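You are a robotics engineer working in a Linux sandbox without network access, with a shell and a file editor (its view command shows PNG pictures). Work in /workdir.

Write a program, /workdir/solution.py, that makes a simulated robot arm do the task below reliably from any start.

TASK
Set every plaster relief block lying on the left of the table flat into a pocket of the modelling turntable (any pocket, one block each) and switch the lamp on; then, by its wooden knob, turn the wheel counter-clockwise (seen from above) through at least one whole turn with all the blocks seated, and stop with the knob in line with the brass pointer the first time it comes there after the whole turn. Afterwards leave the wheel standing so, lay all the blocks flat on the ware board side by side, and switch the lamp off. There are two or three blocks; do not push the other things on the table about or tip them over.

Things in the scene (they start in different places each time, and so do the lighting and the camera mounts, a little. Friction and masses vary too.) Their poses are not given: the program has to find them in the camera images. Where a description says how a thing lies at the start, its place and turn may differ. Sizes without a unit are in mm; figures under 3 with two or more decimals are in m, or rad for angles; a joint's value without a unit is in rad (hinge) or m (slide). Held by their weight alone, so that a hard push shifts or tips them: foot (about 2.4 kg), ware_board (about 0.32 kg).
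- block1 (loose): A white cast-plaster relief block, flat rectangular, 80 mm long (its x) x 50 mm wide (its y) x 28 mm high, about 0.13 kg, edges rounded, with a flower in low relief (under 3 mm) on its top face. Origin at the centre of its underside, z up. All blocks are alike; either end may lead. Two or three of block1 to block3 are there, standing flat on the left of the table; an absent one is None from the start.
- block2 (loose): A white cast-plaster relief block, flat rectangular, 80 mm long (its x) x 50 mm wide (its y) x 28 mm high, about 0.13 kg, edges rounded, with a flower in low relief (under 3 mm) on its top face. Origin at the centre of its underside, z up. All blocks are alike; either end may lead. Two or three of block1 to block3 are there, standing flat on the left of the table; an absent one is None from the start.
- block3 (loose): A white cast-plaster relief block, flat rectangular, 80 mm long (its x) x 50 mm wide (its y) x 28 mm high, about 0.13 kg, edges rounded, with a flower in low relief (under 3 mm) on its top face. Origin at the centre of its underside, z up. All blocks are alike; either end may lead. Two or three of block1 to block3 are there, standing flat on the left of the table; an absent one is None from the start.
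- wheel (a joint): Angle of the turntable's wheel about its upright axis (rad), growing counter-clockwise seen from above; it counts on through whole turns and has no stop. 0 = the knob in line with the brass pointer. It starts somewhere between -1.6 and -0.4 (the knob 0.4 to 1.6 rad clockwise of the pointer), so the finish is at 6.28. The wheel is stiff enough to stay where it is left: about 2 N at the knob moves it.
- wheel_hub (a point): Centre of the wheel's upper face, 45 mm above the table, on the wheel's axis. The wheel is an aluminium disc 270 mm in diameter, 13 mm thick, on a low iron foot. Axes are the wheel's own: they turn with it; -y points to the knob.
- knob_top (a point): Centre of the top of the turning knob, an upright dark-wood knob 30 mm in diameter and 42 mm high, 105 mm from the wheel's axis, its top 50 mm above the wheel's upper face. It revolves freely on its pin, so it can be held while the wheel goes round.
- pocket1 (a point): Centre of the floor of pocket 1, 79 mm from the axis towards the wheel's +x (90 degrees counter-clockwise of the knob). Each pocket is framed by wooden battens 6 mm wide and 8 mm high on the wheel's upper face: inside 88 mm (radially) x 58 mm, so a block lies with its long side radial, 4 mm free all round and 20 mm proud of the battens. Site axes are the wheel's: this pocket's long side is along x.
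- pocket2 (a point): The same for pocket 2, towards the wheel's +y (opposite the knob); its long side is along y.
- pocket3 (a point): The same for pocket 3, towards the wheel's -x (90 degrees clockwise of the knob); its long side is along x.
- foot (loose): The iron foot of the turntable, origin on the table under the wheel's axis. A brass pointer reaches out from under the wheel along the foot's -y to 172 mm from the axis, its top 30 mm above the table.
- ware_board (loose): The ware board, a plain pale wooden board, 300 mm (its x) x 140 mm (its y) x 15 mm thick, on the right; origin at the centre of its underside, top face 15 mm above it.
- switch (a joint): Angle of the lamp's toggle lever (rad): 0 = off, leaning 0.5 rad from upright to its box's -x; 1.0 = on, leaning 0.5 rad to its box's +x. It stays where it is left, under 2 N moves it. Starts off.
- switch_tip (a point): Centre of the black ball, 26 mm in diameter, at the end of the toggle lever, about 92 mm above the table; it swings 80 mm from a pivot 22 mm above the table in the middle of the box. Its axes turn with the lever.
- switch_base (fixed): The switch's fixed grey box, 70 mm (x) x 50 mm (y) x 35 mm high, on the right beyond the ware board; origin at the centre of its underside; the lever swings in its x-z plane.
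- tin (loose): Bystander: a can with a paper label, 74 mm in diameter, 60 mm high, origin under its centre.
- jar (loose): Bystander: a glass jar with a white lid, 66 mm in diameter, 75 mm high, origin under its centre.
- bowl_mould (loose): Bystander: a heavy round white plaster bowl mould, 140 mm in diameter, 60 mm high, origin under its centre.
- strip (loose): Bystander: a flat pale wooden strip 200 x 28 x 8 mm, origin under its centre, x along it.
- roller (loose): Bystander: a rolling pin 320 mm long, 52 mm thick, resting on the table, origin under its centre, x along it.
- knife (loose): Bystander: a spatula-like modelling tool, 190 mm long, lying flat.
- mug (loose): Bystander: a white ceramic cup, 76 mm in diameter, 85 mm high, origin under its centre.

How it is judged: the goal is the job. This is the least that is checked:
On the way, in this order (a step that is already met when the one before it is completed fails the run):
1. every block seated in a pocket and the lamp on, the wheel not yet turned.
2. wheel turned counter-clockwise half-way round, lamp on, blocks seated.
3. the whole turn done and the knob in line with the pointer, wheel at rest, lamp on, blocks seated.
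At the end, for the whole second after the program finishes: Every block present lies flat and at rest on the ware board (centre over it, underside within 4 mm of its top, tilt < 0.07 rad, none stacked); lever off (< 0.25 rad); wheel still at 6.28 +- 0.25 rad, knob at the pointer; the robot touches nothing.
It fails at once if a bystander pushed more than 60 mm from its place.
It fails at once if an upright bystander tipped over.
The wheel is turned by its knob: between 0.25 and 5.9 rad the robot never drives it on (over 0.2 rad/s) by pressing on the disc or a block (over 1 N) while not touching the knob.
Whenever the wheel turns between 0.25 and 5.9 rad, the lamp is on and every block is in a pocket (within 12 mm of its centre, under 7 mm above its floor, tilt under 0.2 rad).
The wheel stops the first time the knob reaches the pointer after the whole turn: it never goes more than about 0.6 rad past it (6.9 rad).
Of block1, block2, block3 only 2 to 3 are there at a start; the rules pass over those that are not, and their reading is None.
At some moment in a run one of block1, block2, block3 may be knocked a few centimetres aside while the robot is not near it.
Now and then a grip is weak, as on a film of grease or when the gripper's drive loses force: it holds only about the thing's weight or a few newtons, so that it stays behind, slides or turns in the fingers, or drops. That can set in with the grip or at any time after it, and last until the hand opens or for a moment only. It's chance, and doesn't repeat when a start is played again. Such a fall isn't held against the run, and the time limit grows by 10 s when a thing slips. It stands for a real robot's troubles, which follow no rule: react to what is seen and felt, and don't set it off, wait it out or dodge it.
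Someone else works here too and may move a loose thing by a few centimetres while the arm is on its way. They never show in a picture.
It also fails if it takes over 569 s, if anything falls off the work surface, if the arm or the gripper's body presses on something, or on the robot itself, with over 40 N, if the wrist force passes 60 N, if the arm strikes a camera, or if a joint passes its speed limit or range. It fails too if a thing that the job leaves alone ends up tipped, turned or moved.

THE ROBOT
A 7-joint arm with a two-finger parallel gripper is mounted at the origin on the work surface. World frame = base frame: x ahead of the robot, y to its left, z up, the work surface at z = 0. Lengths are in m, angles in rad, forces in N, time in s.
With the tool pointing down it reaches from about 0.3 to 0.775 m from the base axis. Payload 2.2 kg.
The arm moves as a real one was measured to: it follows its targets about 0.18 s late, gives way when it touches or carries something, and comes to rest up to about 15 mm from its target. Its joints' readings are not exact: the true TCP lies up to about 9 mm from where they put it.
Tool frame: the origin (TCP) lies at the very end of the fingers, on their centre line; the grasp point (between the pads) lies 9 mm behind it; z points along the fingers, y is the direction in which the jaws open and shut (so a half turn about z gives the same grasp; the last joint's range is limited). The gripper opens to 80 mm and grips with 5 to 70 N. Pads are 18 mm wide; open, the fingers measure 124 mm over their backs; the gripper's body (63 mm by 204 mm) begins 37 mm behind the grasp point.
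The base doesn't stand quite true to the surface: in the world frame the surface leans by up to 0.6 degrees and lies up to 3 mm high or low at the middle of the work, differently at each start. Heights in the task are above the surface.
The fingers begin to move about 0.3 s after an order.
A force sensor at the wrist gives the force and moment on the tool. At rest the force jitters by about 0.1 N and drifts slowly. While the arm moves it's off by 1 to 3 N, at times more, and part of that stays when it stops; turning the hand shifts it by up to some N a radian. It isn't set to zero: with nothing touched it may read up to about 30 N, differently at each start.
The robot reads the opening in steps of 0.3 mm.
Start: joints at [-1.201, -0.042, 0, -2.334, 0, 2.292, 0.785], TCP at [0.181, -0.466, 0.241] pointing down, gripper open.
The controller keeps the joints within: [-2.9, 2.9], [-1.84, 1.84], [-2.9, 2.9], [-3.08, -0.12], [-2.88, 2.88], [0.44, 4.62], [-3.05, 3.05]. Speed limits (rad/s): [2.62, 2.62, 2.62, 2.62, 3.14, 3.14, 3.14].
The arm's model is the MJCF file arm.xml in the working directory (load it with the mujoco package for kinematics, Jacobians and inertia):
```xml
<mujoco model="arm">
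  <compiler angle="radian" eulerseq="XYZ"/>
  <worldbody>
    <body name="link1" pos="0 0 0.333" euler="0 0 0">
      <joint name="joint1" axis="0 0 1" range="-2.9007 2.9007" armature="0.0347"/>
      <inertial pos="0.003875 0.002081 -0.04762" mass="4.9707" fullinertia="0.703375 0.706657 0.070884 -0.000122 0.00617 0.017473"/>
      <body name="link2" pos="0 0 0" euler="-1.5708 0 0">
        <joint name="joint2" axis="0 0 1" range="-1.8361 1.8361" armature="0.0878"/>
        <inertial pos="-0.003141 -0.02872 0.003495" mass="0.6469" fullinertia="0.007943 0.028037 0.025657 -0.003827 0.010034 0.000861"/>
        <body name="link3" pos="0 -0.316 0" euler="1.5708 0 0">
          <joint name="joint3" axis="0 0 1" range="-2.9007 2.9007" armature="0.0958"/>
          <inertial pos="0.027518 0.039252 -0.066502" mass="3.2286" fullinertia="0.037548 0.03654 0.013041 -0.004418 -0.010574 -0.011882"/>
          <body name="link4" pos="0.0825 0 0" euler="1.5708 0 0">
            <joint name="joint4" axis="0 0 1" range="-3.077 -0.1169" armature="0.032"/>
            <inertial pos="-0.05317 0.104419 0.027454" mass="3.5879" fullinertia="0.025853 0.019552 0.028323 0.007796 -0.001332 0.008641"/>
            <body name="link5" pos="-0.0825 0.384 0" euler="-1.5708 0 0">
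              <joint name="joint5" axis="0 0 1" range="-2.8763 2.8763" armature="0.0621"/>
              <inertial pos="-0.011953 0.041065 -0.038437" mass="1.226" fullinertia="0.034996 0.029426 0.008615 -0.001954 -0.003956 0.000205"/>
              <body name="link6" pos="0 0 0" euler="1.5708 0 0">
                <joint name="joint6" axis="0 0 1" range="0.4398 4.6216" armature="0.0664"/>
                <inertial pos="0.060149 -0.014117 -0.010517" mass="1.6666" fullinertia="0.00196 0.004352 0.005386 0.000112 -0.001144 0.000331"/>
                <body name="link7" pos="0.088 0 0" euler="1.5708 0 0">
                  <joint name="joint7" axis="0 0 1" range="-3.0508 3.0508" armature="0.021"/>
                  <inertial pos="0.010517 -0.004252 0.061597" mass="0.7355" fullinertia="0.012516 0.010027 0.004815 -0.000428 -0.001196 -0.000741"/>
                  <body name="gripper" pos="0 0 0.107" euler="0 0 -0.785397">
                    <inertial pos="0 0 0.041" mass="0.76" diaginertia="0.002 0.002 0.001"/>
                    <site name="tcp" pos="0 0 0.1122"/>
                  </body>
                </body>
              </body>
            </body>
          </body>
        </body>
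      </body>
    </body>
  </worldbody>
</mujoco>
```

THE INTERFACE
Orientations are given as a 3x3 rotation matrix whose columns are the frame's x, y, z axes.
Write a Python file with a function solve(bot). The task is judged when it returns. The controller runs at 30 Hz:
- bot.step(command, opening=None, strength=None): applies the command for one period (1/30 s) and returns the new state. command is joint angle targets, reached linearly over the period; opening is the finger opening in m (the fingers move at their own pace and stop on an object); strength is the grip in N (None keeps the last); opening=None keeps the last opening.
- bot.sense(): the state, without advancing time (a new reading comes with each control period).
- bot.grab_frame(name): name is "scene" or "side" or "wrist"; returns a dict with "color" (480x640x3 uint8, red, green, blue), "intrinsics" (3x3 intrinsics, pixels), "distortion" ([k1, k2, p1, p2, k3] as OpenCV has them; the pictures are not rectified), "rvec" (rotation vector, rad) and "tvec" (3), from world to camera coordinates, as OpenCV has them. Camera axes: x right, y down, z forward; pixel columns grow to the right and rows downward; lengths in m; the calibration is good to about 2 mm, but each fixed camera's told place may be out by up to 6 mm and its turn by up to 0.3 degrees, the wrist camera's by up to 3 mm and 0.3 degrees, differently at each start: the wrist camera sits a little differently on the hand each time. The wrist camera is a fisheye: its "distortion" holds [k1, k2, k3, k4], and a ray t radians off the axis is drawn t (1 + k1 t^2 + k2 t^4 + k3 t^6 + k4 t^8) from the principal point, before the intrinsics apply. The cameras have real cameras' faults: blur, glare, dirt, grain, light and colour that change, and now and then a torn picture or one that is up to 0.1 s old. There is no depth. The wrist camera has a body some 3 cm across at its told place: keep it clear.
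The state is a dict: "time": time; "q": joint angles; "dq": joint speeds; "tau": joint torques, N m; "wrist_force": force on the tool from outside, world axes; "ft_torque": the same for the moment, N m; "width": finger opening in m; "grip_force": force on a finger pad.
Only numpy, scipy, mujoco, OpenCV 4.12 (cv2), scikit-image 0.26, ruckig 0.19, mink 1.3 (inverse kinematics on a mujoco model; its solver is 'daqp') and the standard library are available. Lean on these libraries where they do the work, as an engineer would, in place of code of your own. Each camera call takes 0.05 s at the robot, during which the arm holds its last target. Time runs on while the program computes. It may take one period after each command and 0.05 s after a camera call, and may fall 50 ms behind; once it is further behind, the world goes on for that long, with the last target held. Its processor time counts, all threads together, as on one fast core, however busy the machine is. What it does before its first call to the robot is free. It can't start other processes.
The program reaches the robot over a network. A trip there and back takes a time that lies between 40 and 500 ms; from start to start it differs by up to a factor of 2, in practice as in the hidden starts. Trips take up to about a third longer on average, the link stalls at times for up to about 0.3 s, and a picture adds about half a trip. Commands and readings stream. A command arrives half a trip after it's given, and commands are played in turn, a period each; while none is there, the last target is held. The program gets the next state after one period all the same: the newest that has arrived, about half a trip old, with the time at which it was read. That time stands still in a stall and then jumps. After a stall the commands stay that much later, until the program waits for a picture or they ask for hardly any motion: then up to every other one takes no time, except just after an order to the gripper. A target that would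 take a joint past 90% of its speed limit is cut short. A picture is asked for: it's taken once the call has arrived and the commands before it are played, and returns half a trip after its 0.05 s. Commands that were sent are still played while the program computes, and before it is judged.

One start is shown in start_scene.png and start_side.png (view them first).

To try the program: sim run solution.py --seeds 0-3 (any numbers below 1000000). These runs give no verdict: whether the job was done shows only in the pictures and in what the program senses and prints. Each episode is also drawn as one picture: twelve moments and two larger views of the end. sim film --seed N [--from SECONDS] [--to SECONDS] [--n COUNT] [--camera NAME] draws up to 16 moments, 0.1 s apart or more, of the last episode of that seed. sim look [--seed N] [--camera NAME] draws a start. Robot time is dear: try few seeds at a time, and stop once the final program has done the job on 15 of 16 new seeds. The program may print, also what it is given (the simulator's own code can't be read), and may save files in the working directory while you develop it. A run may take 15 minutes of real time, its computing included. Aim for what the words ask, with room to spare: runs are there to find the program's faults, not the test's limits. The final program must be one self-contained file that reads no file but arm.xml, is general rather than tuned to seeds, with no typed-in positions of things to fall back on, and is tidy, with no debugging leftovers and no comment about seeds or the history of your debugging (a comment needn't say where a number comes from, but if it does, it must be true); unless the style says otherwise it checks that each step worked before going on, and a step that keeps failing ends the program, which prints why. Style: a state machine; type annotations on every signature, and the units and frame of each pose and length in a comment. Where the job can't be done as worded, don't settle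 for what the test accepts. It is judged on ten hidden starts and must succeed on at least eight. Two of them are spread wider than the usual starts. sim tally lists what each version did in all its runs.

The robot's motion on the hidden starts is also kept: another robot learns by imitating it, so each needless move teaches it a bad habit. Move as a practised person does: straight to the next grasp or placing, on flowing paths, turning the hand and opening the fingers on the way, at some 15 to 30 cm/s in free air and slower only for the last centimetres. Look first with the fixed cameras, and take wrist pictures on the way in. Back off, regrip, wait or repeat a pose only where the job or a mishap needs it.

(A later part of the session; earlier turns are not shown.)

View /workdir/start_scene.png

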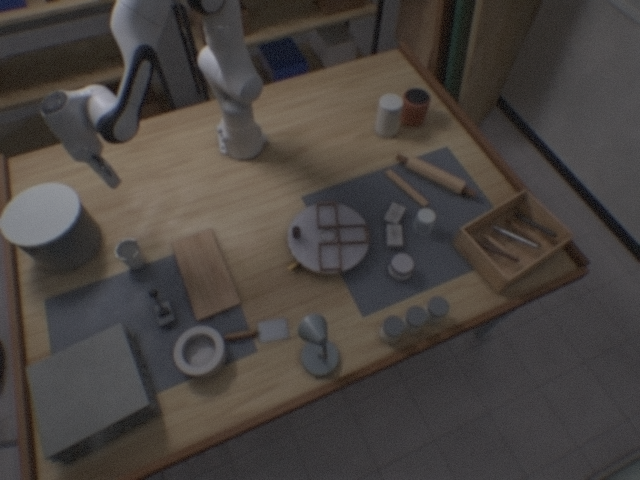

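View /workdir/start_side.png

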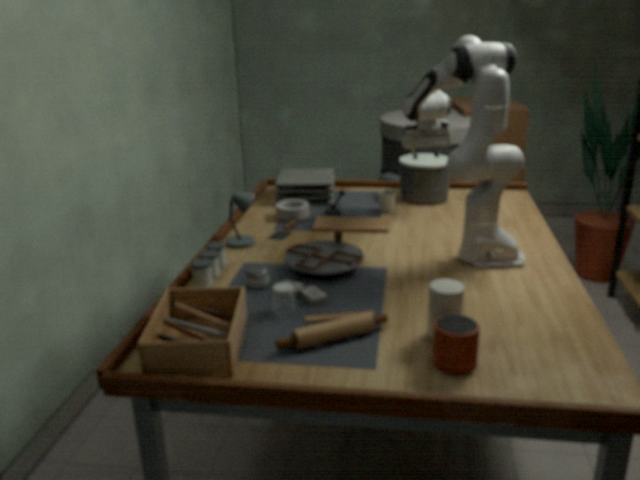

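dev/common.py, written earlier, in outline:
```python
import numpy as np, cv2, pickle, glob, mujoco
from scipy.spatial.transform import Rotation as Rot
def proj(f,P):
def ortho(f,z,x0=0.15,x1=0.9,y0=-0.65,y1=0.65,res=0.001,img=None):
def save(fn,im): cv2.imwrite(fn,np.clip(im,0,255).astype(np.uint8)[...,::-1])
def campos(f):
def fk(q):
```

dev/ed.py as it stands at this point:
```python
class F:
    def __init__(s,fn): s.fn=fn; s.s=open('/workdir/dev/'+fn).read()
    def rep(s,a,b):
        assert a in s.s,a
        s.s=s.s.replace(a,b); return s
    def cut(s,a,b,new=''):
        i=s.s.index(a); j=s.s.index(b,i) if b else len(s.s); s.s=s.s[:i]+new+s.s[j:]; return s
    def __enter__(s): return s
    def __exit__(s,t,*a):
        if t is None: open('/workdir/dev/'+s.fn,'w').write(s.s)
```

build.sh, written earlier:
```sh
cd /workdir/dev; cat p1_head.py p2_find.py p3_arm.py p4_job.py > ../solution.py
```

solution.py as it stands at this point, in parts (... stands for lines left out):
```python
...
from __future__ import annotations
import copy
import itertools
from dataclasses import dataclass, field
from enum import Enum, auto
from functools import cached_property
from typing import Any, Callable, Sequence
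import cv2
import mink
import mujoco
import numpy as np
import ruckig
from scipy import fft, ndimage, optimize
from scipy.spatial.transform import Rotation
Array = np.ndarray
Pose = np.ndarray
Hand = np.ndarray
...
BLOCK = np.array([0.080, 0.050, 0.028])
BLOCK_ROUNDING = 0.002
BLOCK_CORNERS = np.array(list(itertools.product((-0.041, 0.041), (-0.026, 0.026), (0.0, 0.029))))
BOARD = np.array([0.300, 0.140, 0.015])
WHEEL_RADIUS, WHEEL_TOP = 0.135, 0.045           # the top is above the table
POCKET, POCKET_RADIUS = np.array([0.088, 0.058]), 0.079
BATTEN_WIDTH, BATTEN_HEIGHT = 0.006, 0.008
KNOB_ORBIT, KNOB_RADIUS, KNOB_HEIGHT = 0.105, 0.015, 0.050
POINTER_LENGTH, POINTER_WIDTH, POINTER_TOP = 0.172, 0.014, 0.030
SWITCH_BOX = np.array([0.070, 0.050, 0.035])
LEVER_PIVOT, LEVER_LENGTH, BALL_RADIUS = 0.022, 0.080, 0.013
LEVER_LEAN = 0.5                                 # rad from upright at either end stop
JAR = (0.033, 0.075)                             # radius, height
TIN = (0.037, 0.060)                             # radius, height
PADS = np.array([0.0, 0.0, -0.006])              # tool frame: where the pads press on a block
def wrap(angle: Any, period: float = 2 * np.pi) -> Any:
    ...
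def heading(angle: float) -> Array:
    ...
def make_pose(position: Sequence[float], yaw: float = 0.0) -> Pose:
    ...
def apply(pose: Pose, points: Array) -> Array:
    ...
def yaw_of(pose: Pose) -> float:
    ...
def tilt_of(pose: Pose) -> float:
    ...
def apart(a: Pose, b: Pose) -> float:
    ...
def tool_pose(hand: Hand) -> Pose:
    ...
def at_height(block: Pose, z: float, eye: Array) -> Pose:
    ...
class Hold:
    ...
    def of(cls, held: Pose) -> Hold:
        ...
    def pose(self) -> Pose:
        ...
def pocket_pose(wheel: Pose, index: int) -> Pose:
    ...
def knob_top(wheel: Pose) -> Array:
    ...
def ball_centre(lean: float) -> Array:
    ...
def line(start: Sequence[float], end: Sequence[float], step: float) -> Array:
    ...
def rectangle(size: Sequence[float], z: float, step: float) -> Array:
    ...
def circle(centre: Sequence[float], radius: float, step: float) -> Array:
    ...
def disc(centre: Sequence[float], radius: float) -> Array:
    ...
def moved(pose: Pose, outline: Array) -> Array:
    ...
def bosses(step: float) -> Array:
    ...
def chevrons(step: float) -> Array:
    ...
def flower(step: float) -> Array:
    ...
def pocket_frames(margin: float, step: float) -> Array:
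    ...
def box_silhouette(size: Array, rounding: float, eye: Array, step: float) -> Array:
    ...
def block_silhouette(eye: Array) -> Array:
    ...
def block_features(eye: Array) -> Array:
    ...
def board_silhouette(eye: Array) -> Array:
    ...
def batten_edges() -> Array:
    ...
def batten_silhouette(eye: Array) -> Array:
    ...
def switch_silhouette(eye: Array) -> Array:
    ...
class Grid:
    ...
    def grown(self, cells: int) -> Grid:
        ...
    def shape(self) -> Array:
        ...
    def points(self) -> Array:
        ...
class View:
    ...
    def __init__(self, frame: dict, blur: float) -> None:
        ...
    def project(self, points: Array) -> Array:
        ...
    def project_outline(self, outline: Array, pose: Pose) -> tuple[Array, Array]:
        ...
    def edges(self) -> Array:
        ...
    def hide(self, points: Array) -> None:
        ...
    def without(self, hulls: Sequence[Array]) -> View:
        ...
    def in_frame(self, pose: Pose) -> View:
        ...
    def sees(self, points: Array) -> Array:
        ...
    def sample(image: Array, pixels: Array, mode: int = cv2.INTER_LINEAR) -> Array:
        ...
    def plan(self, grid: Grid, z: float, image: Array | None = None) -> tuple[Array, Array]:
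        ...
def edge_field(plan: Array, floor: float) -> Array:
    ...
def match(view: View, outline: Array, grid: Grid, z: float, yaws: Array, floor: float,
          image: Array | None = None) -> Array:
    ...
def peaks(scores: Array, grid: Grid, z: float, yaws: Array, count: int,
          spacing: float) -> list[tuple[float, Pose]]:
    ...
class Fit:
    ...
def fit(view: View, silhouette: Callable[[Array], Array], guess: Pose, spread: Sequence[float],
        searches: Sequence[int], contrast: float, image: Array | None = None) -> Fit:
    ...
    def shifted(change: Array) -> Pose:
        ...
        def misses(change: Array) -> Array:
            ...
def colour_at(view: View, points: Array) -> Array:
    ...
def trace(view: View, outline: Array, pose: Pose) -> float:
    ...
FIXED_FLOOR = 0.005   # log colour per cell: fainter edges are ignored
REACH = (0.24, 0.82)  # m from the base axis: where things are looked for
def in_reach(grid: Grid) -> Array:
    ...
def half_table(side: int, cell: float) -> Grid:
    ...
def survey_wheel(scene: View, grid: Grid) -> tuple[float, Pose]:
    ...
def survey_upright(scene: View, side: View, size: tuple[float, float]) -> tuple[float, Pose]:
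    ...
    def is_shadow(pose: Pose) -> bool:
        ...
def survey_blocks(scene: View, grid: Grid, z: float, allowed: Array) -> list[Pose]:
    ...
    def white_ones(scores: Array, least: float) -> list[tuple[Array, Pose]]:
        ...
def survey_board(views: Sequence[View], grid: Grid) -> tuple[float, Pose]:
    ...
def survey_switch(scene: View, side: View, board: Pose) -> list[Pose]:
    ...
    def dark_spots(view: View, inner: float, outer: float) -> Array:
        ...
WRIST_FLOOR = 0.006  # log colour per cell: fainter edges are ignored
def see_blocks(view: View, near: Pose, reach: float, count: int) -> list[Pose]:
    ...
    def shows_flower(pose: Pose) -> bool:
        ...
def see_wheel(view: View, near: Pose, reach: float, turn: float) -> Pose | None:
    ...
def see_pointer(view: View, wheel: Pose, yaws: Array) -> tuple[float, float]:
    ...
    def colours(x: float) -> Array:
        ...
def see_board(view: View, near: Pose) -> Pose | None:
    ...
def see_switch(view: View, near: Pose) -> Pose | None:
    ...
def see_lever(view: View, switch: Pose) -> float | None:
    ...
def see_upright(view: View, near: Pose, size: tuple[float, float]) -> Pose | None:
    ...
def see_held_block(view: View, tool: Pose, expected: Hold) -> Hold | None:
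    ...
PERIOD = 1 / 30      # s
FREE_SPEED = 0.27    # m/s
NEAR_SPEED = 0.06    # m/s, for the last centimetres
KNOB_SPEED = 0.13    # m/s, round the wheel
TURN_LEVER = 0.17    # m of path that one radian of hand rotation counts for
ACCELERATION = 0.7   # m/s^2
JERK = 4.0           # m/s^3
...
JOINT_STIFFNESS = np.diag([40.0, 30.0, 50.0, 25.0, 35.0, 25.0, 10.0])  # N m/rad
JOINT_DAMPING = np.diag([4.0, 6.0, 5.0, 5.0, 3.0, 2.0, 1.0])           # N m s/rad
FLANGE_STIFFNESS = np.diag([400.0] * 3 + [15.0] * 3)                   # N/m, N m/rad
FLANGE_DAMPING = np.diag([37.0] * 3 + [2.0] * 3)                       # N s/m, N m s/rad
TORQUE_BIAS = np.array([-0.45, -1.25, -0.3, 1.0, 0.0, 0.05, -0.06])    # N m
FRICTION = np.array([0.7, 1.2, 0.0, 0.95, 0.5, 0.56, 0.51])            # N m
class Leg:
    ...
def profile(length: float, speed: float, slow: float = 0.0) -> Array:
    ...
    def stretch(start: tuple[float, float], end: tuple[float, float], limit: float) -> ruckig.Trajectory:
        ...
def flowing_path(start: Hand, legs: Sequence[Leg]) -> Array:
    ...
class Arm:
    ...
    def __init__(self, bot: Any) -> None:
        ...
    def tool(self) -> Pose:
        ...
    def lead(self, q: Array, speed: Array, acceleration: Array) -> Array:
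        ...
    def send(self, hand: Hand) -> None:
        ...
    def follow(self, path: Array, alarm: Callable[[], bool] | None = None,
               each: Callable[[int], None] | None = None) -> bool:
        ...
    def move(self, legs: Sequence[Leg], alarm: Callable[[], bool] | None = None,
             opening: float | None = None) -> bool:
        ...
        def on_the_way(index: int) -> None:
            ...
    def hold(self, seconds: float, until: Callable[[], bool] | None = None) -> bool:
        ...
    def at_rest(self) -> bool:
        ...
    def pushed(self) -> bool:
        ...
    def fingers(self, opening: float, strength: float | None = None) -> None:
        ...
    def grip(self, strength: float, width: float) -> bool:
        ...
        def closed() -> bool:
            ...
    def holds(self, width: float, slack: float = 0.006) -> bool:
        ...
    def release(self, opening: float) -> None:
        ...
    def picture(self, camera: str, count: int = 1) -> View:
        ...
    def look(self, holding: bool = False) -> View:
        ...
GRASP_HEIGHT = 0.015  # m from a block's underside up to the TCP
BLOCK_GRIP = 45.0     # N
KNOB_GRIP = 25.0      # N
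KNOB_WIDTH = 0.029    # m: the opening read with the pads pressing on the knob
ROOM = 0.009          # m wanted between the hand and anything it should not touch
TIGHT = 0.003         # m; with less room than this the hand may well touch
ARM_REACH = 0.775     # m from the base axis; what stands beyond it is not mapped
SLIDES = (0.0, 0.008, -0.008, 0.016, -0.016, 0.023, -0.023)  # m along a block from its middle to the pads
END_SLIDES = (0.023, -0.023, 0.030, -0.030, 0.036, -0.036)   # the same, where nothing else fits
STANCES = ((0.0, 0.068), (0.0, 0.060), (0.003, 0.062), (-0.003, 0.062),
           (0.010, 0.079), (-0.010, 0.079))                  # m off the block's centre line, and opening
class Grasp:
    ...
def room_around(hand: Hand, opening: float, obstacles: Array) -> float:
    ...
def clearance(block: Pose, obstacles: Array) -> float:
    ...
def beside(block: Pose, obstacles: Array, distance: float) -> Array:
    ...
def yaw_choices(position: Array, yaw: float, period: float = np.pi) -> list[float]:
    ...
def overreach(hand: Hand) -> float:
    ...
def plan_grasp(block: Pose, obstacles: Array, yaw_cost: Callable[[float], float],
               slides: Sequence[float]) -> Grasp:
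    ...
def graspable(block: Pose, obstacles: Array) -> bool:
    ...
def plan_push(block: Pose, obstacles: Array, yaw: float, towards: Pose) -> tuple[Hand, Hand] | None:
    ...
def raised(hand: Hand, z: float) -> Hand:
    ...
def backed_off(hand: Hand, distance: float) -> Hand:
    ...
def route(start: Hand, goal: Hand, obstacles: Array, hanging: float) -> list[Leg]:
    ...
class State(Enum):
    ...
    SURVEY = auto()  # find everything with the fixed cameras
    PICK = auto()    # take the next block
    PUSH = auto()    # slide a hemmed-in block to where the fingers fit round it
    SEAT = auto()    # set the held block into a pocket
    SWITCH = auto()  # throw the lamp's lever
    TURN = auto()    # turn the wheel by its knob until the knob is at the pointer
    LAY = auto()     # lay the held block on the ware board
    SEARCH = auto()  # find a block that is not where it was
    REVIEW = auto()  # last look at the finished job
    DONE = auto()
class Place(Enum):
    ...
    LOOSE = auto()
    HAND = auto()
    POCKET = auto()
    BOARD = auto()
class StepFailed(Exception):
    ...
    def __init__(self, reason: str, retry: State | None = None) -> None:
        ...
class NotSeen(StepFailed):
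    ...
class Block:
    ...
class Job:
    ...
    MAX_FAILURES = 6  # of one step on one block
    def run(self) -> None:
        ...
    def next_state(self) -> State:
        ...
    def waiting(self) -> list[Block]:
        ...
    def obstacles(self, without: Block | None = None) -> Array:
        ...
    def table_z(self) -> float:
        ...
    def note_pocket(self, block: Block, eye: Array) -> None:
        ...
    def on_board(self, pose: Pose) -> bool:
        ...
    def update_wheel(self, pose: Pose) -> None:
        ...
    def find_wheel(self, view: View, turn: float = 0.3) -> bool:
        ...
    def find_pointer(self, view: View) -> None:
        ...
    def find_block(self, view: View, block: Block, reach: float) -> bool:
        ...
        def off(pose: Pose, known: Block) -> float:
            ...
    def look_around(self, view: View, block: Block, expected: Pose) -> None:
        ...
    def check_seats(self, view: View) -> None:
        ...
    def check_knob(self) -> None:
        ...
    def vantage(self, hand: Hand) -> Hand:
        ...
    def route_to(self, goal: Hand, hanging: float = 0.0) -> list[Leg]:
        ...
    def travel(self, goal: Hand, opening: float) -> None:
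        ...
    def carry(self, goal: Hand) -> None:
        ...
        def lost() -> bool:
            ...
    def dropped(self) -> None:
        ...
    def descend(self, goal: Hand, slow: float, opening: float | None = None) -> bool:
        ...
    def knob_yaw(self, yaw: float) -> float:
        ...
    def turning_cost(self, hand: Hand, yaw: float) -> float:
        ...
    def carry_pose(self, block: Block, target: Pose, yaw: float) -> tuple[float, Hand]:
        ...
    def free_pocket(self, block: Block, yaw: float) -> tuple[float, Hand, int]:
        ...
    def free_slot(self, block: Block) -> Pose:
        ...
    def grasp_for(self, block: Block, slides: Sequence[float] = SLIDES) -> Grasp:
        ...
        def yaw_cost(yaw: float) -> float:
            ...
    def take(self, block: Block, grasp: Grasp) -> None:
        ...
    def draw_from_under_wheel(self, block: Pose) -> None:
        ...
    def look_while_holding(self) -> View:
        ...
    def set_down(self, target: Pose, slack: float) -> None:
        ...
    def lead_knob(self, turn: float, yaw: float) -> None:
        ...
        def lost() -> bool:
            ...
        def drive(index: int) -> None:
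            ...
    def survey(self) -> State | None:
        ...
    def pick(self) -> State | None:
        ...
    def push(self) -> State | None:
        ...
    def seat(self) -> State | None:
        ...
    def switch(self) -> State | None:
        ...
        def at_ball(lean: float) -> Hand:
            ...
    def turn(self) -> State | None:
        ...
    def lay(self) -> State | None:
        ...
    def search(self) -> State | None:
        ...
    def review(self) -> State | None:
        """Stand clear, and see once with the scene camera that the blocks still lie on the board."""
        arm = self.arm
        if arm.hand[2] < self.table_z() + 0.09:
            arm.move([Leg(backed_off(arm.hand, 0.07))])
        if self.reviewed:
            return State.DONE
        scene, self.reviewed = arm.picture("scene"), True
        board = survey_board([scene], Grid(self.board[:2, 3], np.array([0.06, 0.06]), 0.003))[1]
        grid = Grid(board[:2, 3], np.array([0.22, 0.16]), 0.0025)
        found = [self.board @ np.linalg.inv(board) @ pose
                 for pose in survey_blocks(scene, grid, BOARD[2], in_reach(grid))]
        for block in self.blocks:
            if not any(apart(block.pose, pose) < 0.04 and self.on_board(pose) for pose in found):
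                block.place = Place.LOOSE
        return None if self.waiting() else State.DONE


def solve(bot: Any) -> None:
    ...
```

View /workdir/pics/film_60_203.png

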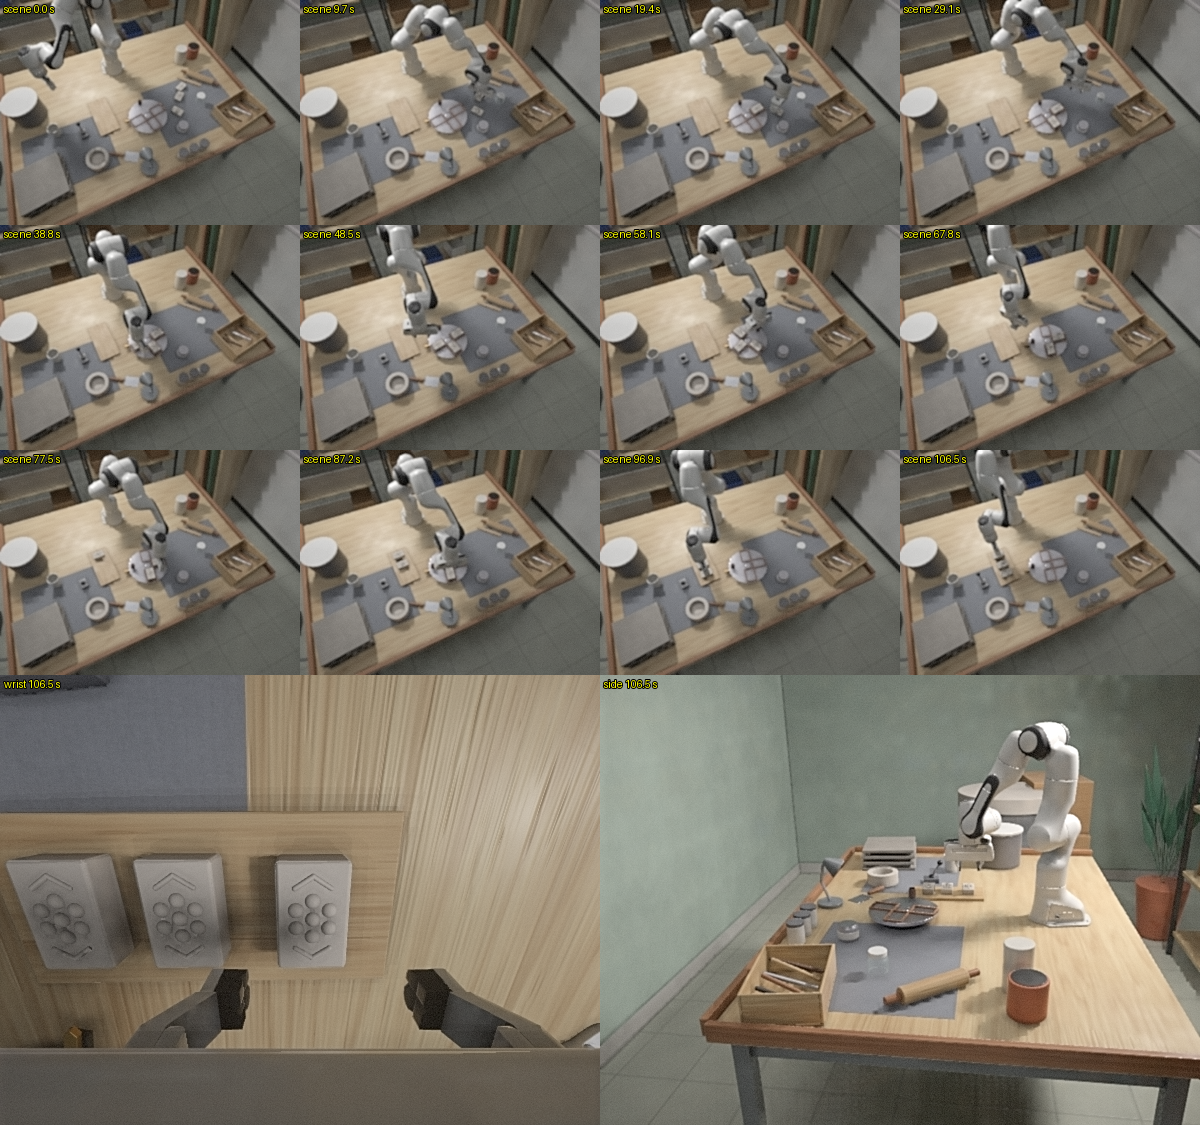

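```bash
cd /workdir/dev; cat > t8.py <<'EOF'
from common import *
import sys,re; sys.path.insert(0,'/workdir'); import solution as S
from solution import *
ims=[]
for fn in sorted(glob.glob('/workdir/data/r*.pkl')):
    L=pickle.load(open(fn,'rb'))
    B=[x[1] for f in L['f'] for x in f['fits'] if x[0].startswith('board')]
    for f in [f for f in L['f'] if f['tag']=='review'][:1]:
        scene=View(f,1.0); sc,board=survey_board([scene],Grid(B[-1][:2,3],np.array([.06,.06]),.003))
        grid=Grid(board[:2,3],np.array([.22,.16]),.0025); z=BOARD[2]
        found=survey_blocks(scene,grid,z,in_reach(grid)); loc=[apply(np.linalg.inv(board),p[:3,3])[:2] for p in found]
        yaws, top = np.arange(0, np.pi, np.pi / 36), BLOCK[2] - 0.001
        e=match(scene,rectangle(BLOCK,top,.002),grid,z,yaws,FIXED_FLOOR)
        P=peaks(e,grid,z,yaws,6,.045); face=np.vstack([rectangle(BLOCK - inset, top, 0.004) for inset in (0.012, 0.024, 0.036)])
        print(fn[-7:-4],'%.2f d%.0f'%(sc,1e3*apart(board,B[-1])),[tuple((1e3*x).round().astype(int).tolist()) for x in loc],'|',' '.join('%.2f(%d,%d)c%.2f'%(s,*(1e3*apply(np.linalg.inv(board),p[:3,3])[:2]),(colour_at(scene,apply(p,face[:,:3]))-colour_at(scene,apply(p,rectangle(BLOCK+.024,top,.004)[:,:3])))[2]) for s,p in P[:4]))
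        o=ortho(f,.043,board[0,3]-.18,board[0,3]+.18,board[1,3]-.12,board[1,3]+.12,.001).astype(float); ims.append(cv2.resize(o*110/o.mean(),(240,360)))
while len(ims)%8: ims.append(ims[0]*0)
save('/workdir/pics/a.png',np.vstack([np.hstack(ims[i:i+8]) for i in range(0,len(ims),8)]))
EOF
python t8.py; cd ..; python - <<'EOF'
import cv2,numpy as np
ims=[cv2.imread('/workdir/pics/film_60_%d.png'%s) for s in (200,201,202)]
cv2.imwrite('/workdir/pics/b.png',np.vstack([np.hstack([i[675:1125],cv2.resize(i[450:675,900:1200],(600,450),interpolation=cv2.INTER_CUBIC)]) for i in ims]))
EOF
```

View /workdir/pics/a.png

View /workdir/pics/b.png

```text
100 0.41 d9 [(42, -1), (-38, -4)] | 0.76(42,-1)c0.63 0.70(-37,-3)c0.44 0.38(-222,-93)c-0.38 0.35(-98,-124)c0.10
101 0.57 d12 [(-77, -7), (43, -7)] | 0.67(-77,-9)c0.19 0.58(22,-116)c0.03 0.53(-201,-109)c-0.77 0.48(185,-129)c0.03
102 0.47 d12 [(50, -1), (-30, 1)] | 0.70(50,-1)c0.51 0.66(-30,1)c0.46 0.44(-96,-109)c-0.28 0.43(-200,-76)c-0.51
103 0.51 d16 [(95, -3), (13, -8), (-68, -15), (-210, -12)] | 0.75(92,-2)c0.47 0.72(12,-10)c0.31 0.66(-67,-14)c0.30 0.52(-172,-69)c-0.80
104 0.37 d9 [(-33, -7), (47, -6)] | 0.57(-32,-6)c0.27 0.46(-193,-119)c-0.56 0.45(47,-6)c0.31 0.39(194,-20)c0.01
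105 0.59 d15 [(45, -4), (-35, -1), (-28, -112)] | 0.75(42,-3)c0.29 0.58(-35,-1)c0.17 0.49(25,109)c-0.02 0.45(-204,-73)c0.41
106 0.57 d12 [(49, -12), (-30, 4), (-190, 11), (-44, -155)] | 0.73(46,-12)c0.43 0.67(-29,4)c0.30 0.49(127,-42)c0.13 0.48(-177,-51)c-0.81
107 0.52 d6 [(68, -2), (-12, -4)] | 0.66(68,-1)c0.24 0.64(113,1)c-0.38 0.55(-12,-3)c0.14 0.48(157,-137)c-0.38
r13 0.61 d30 [(5, 2), (-75, 2), (-18, -121), (-195, 5)] | 0.79(5,2)c0.50 0.77(-75,1)c0.40 0.57(-170,-54)c-0.79 0.53(-18,-118)c0.20
r14 0.68 d12 [(85, 0), (5, 0), (-73, -3)] | 0.74(82,0)c0.37 0.71(4,-2)c0.35 0.67(-75,-2)c0.35 0.58(-29,95)c-0.07
r17 0.65 d15 [(5, 2), (-80, 2), (-63, -112)] | 0.70(5,2)c0.37 0.67(-82,2)c0.24 0.53(-219,-68)c-0.79 0.44(-65,-117)c0.17
r20 0.50 d11 [(7, -3), (87, -3), (-78, -5)] | 0.68(7,-2)c0.44 0.67(87,-2)c0.51 0.55(-77,-5)c0.31 0.55(137,3)c-0.13
r26 0.46 d12 [(45, 0), (-37, 0)] | 0.66(44,0)c0.37 0.51(-37,0)c0.29 0.46(-217,-99)c-0.72 0.46(-207,-154)c0.28
/r5 0.39 d11 [(107, 3), (27, 8), (-54, -24), (-161, -60)] | 0.78(107,3)c0.62 0.73(27,8)c0.50 0.70(-54,-24)c0.39 0.51(-131,-118)c-0.74
/r7 0.42 d11 [(45, -3), (-35, -1), (-213, -35)] | 0.59(44,-2)c0.46 0.56(-35,0)c0.45 0.41(-213,-34)c0.52 0.39(120,-42)c0.00
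/r9 0.55 d12 [(86, 15), (8, 14), (-75, 14)] | 0.82(8,13)c0.61 0.82(86,15)c0.69 0.76(-74,13)c0.32 0.54(-201,-99)c-0.92
```

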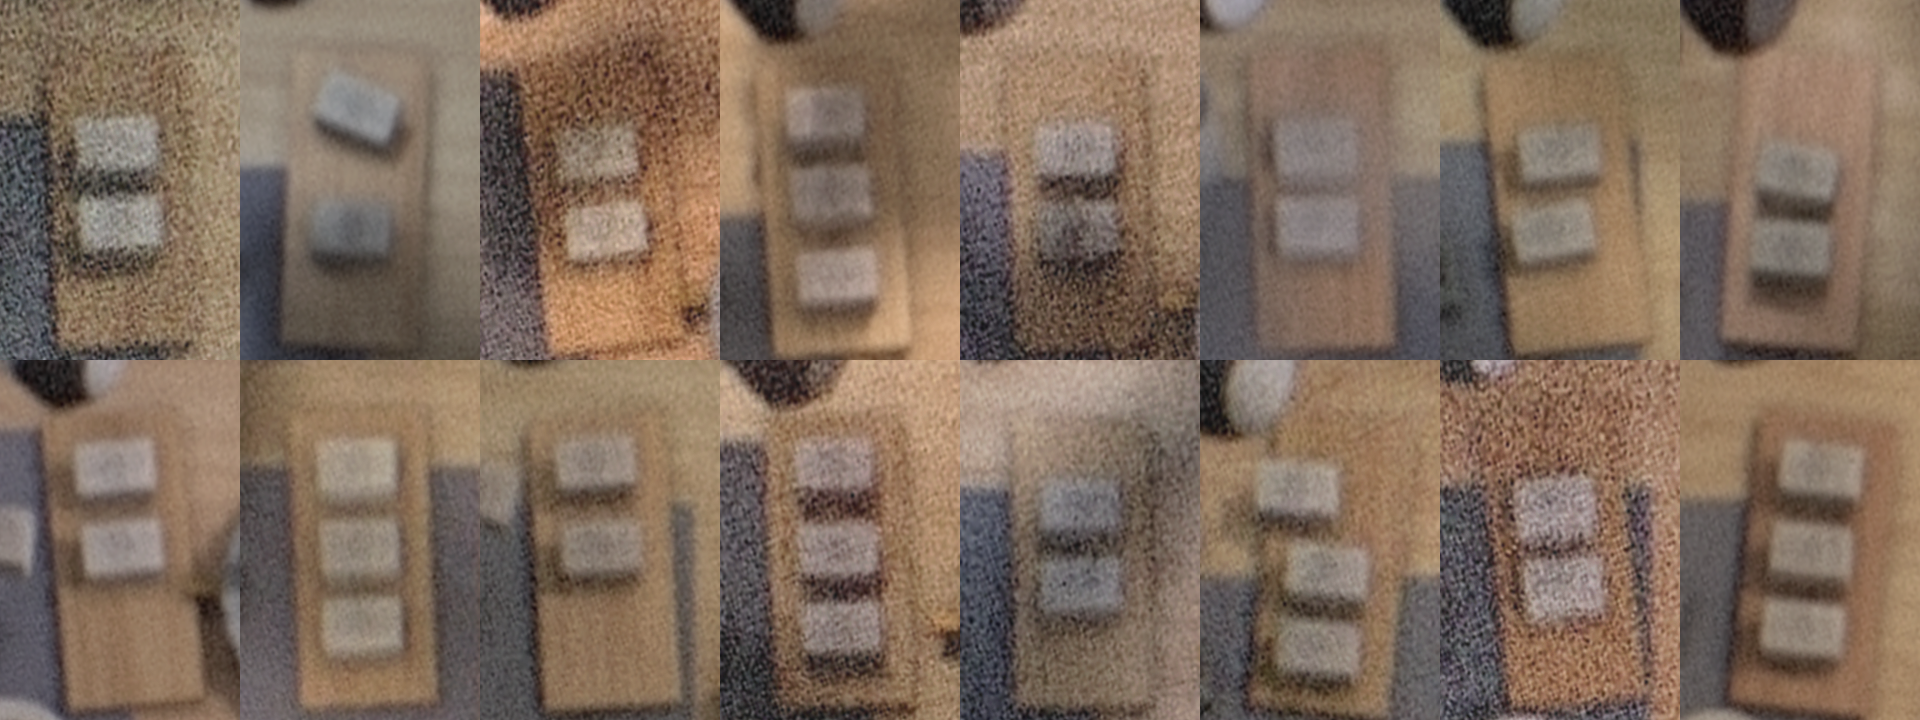

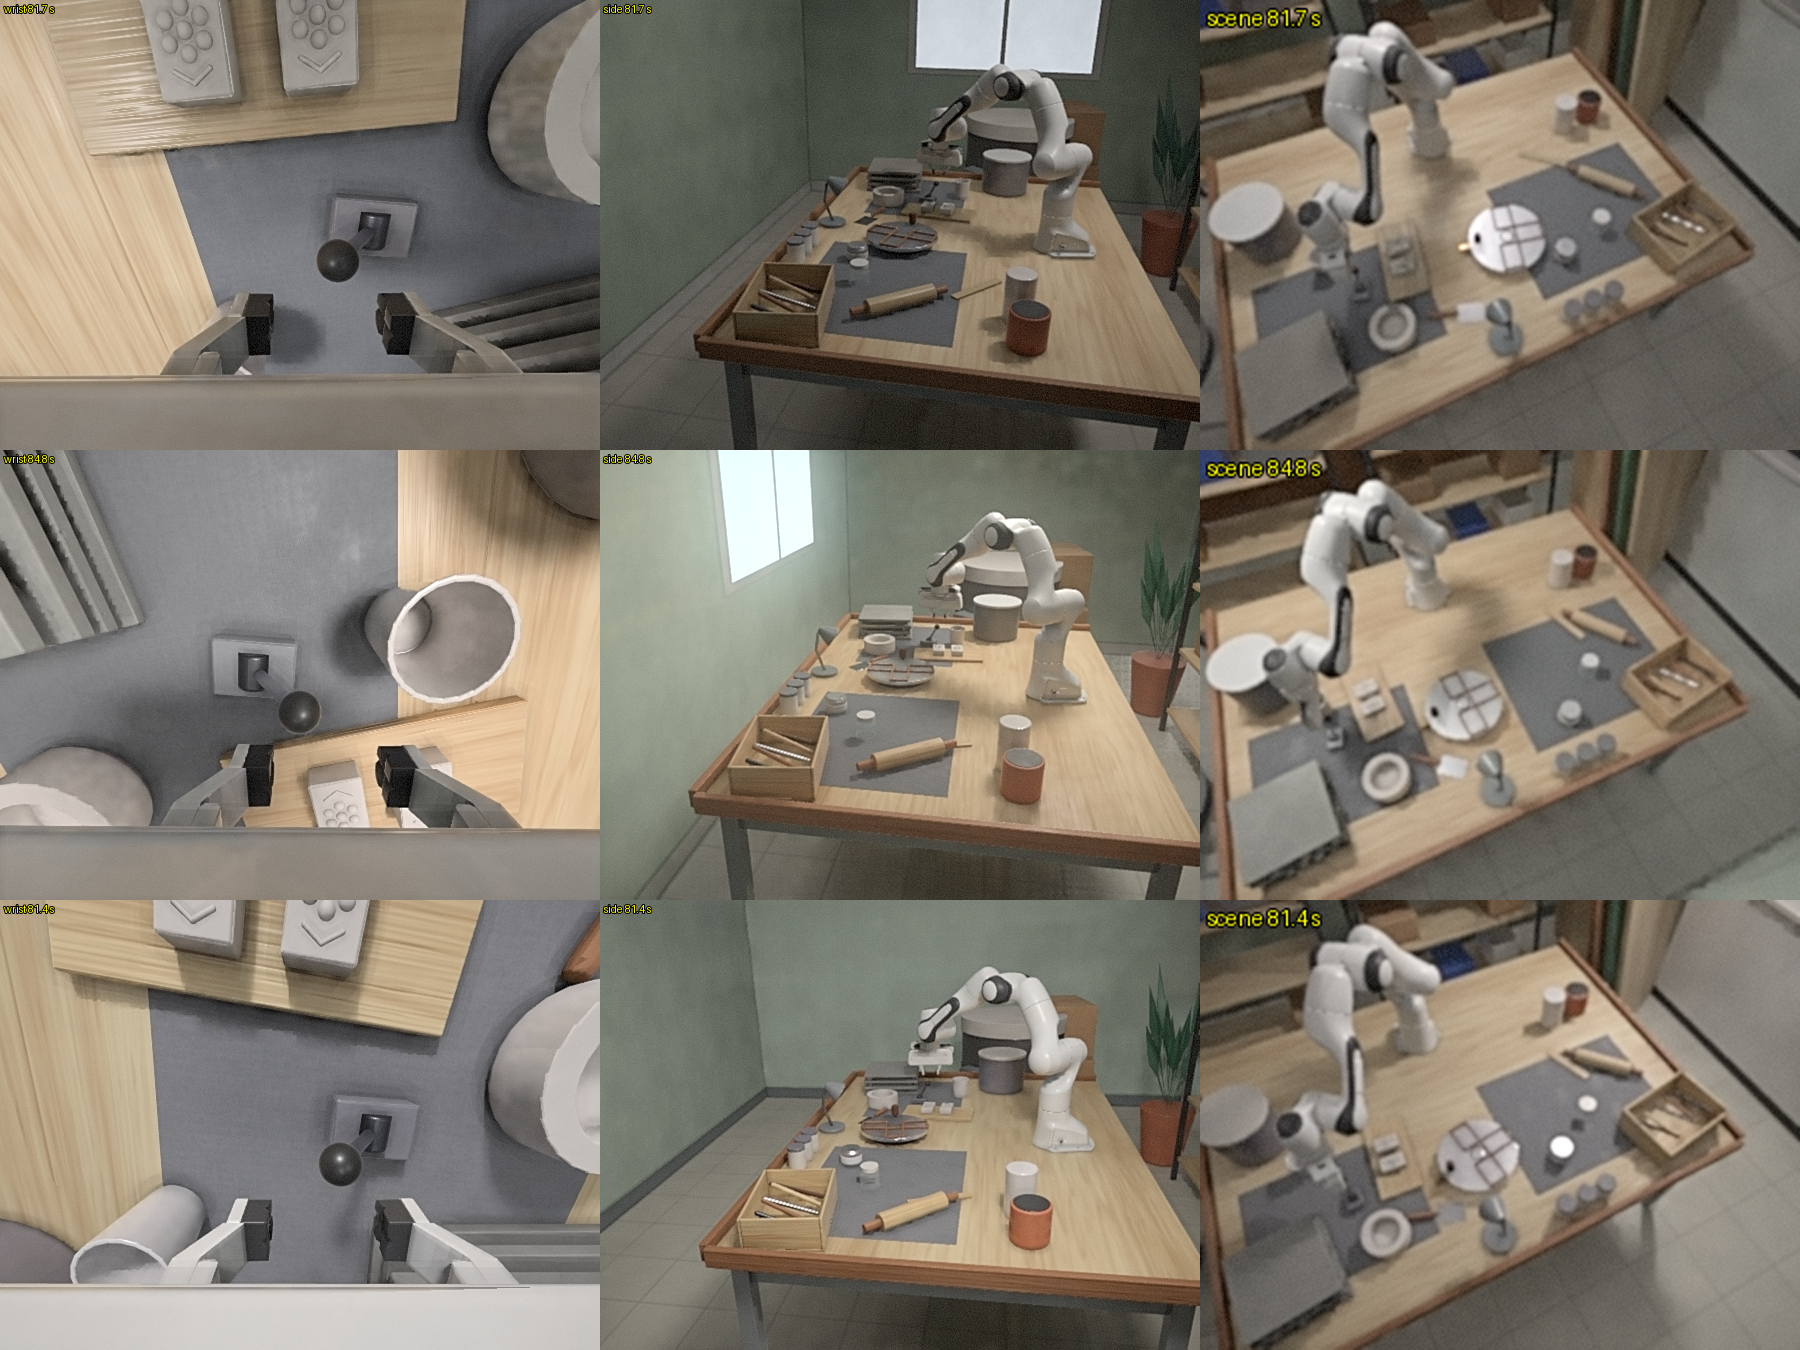

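```bash
cd /workdir; sim film --seed 203 --from 97 --to 105 --n 9 --camera scene
```

```text
picture: /workdir/pics/part_0_203.png
```

View /workdir/pics/part_0_203.png

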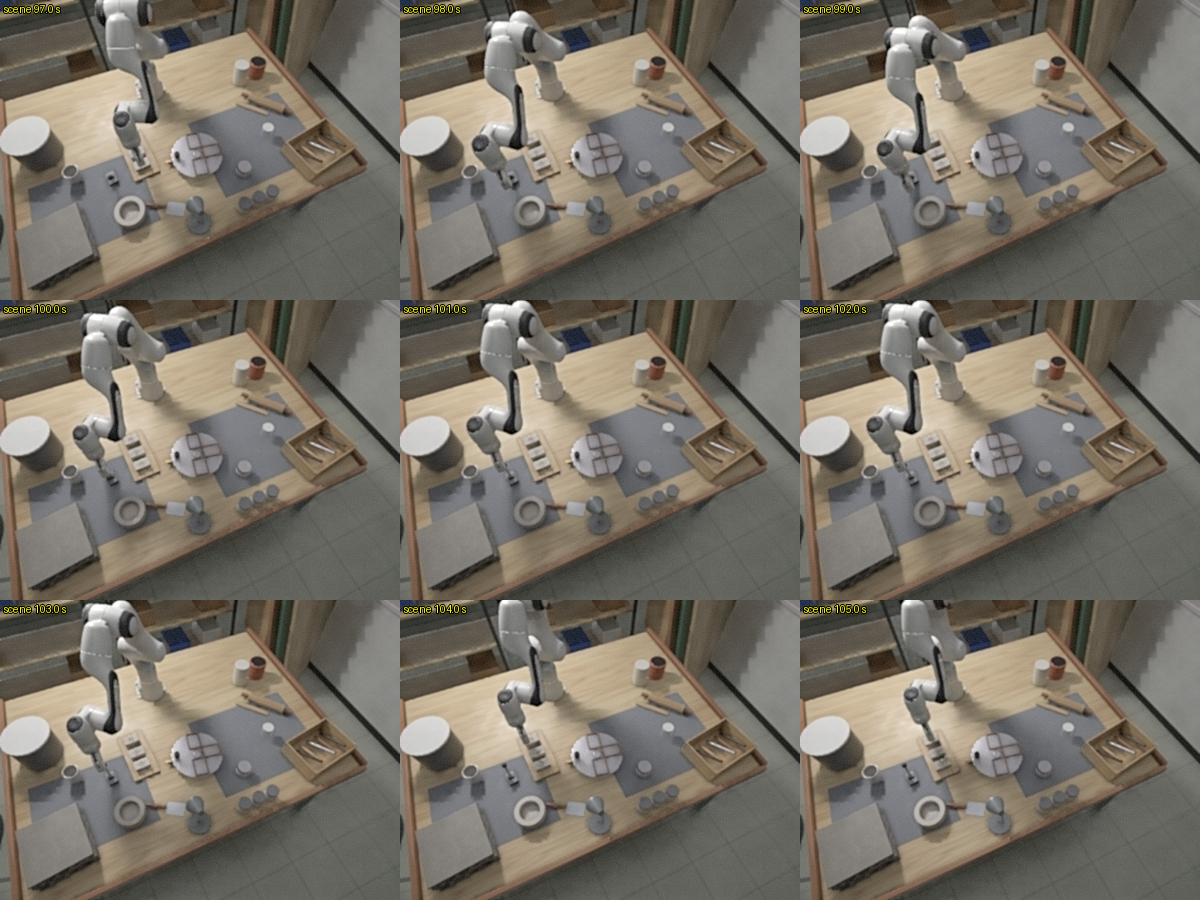

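```bash
cd /workdir/dev; cat > e10.py <<'EOF'
from ed import F
with F('p4_job.py') as f:
    f.rep('arm.picture("scene"), True','arm.picture("scene", 2), True')
    f.rep('''        grid = Grid(board[:2, 3], np.array([0.22, 0.16]), 0.0025)
''','''        grid = Grid(board[:2, 3], np.array([0.16, 0.12]), 0.0025)
        over_board = np.all(np.abs((grid.points - grid.centre) @ board[:2, :2]) < BOARD[:2] / 2, axis=2)
''')
    f.rep('survey_blocks(scene, grid, BOARD[2], in_reach(grid))','survey_blocks(scene, grid, BOARD[2], over_board)')
EOF
python e10.py; sh build.sh; cat > ends.py <<'EOF'
import cv2,numpy as np,sys,glob,os
ims=[cv2.imread(max(glob.glob('/workdir/pics/film_*_%s.png'%s),key=os.path.getmtime)) for s in sys.argv[1:]]
rows=[]
for s,i in zip(sys.argv[1:],ims):
    big=lambda r,c:cv2.resize(i[225*r+40:225*r+205,300*c+20:300*c+240],(533,400),interpolation=cv2.INTER_CUBIC)
    r=np.hstack([big(0,0),big(2,3),cv2.resize(i[675:1125,:600],(533,400))]); cv2.putText(r,s,(5,30),0,1,(0,0,255),2); rows.append(r)
cv2.imwrite('/workdir/pics/b.png',np.vstack(rows))
EOF
cd ..; sim run solution.py --seeds 300-303 | grep -v drawn; python dev/ends.py 300 301 302 303
```

View /workdir/pics/b.png

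```text
seed 300: ran (96.17 s, 2.45 s of it while the program computed)
  peaks (forces smoothed over 0.04 s; joint_speed as a share of its limit): {'wrist_N': 9.46, 'joint_speed': 0.45}; upsets: ['block1 was moved 15 mm at 5.8 s']
  printed:
    Job done after 94.6 s.
seed 301: ran (80.5 s, 1.89 s of it while the program computed)
  peaks (forces smoothed over 0.04 s; joint_speed as a share of its limit): {'wrist_N': 11.12, 'joint_speed': 0.61}; upsets: ['foot was moved 23 mm at 11.7 s']
  printed:
    Job done after 78.9 s.
seed 302: ran (97.22 s, 2.44 s of it while the program computed)
  peaks (forces smoothed over 0.04 s; joint_speed as a share of its limit): {'wrist_N': 9.4, 'joint_speed': 0.42}; upsets: ['block1 was moved 35 mm at 5.2 s']
  printed:
    Job done after 95.6 s.
seed 303: ran (110.04 s, 2.74 s of it while the program computed)
  peaks (forces smoothed over 0.04 s; joint_speed as a share of its limit): {'wrist_N': 10.01, 'joint_speed': 0.63}; upsets: ['block3 knocked at 71.9 s']
  printed:
    63.0 s, PICK: the block is not where it was
    Job done after 108.4 s.
4 run
```

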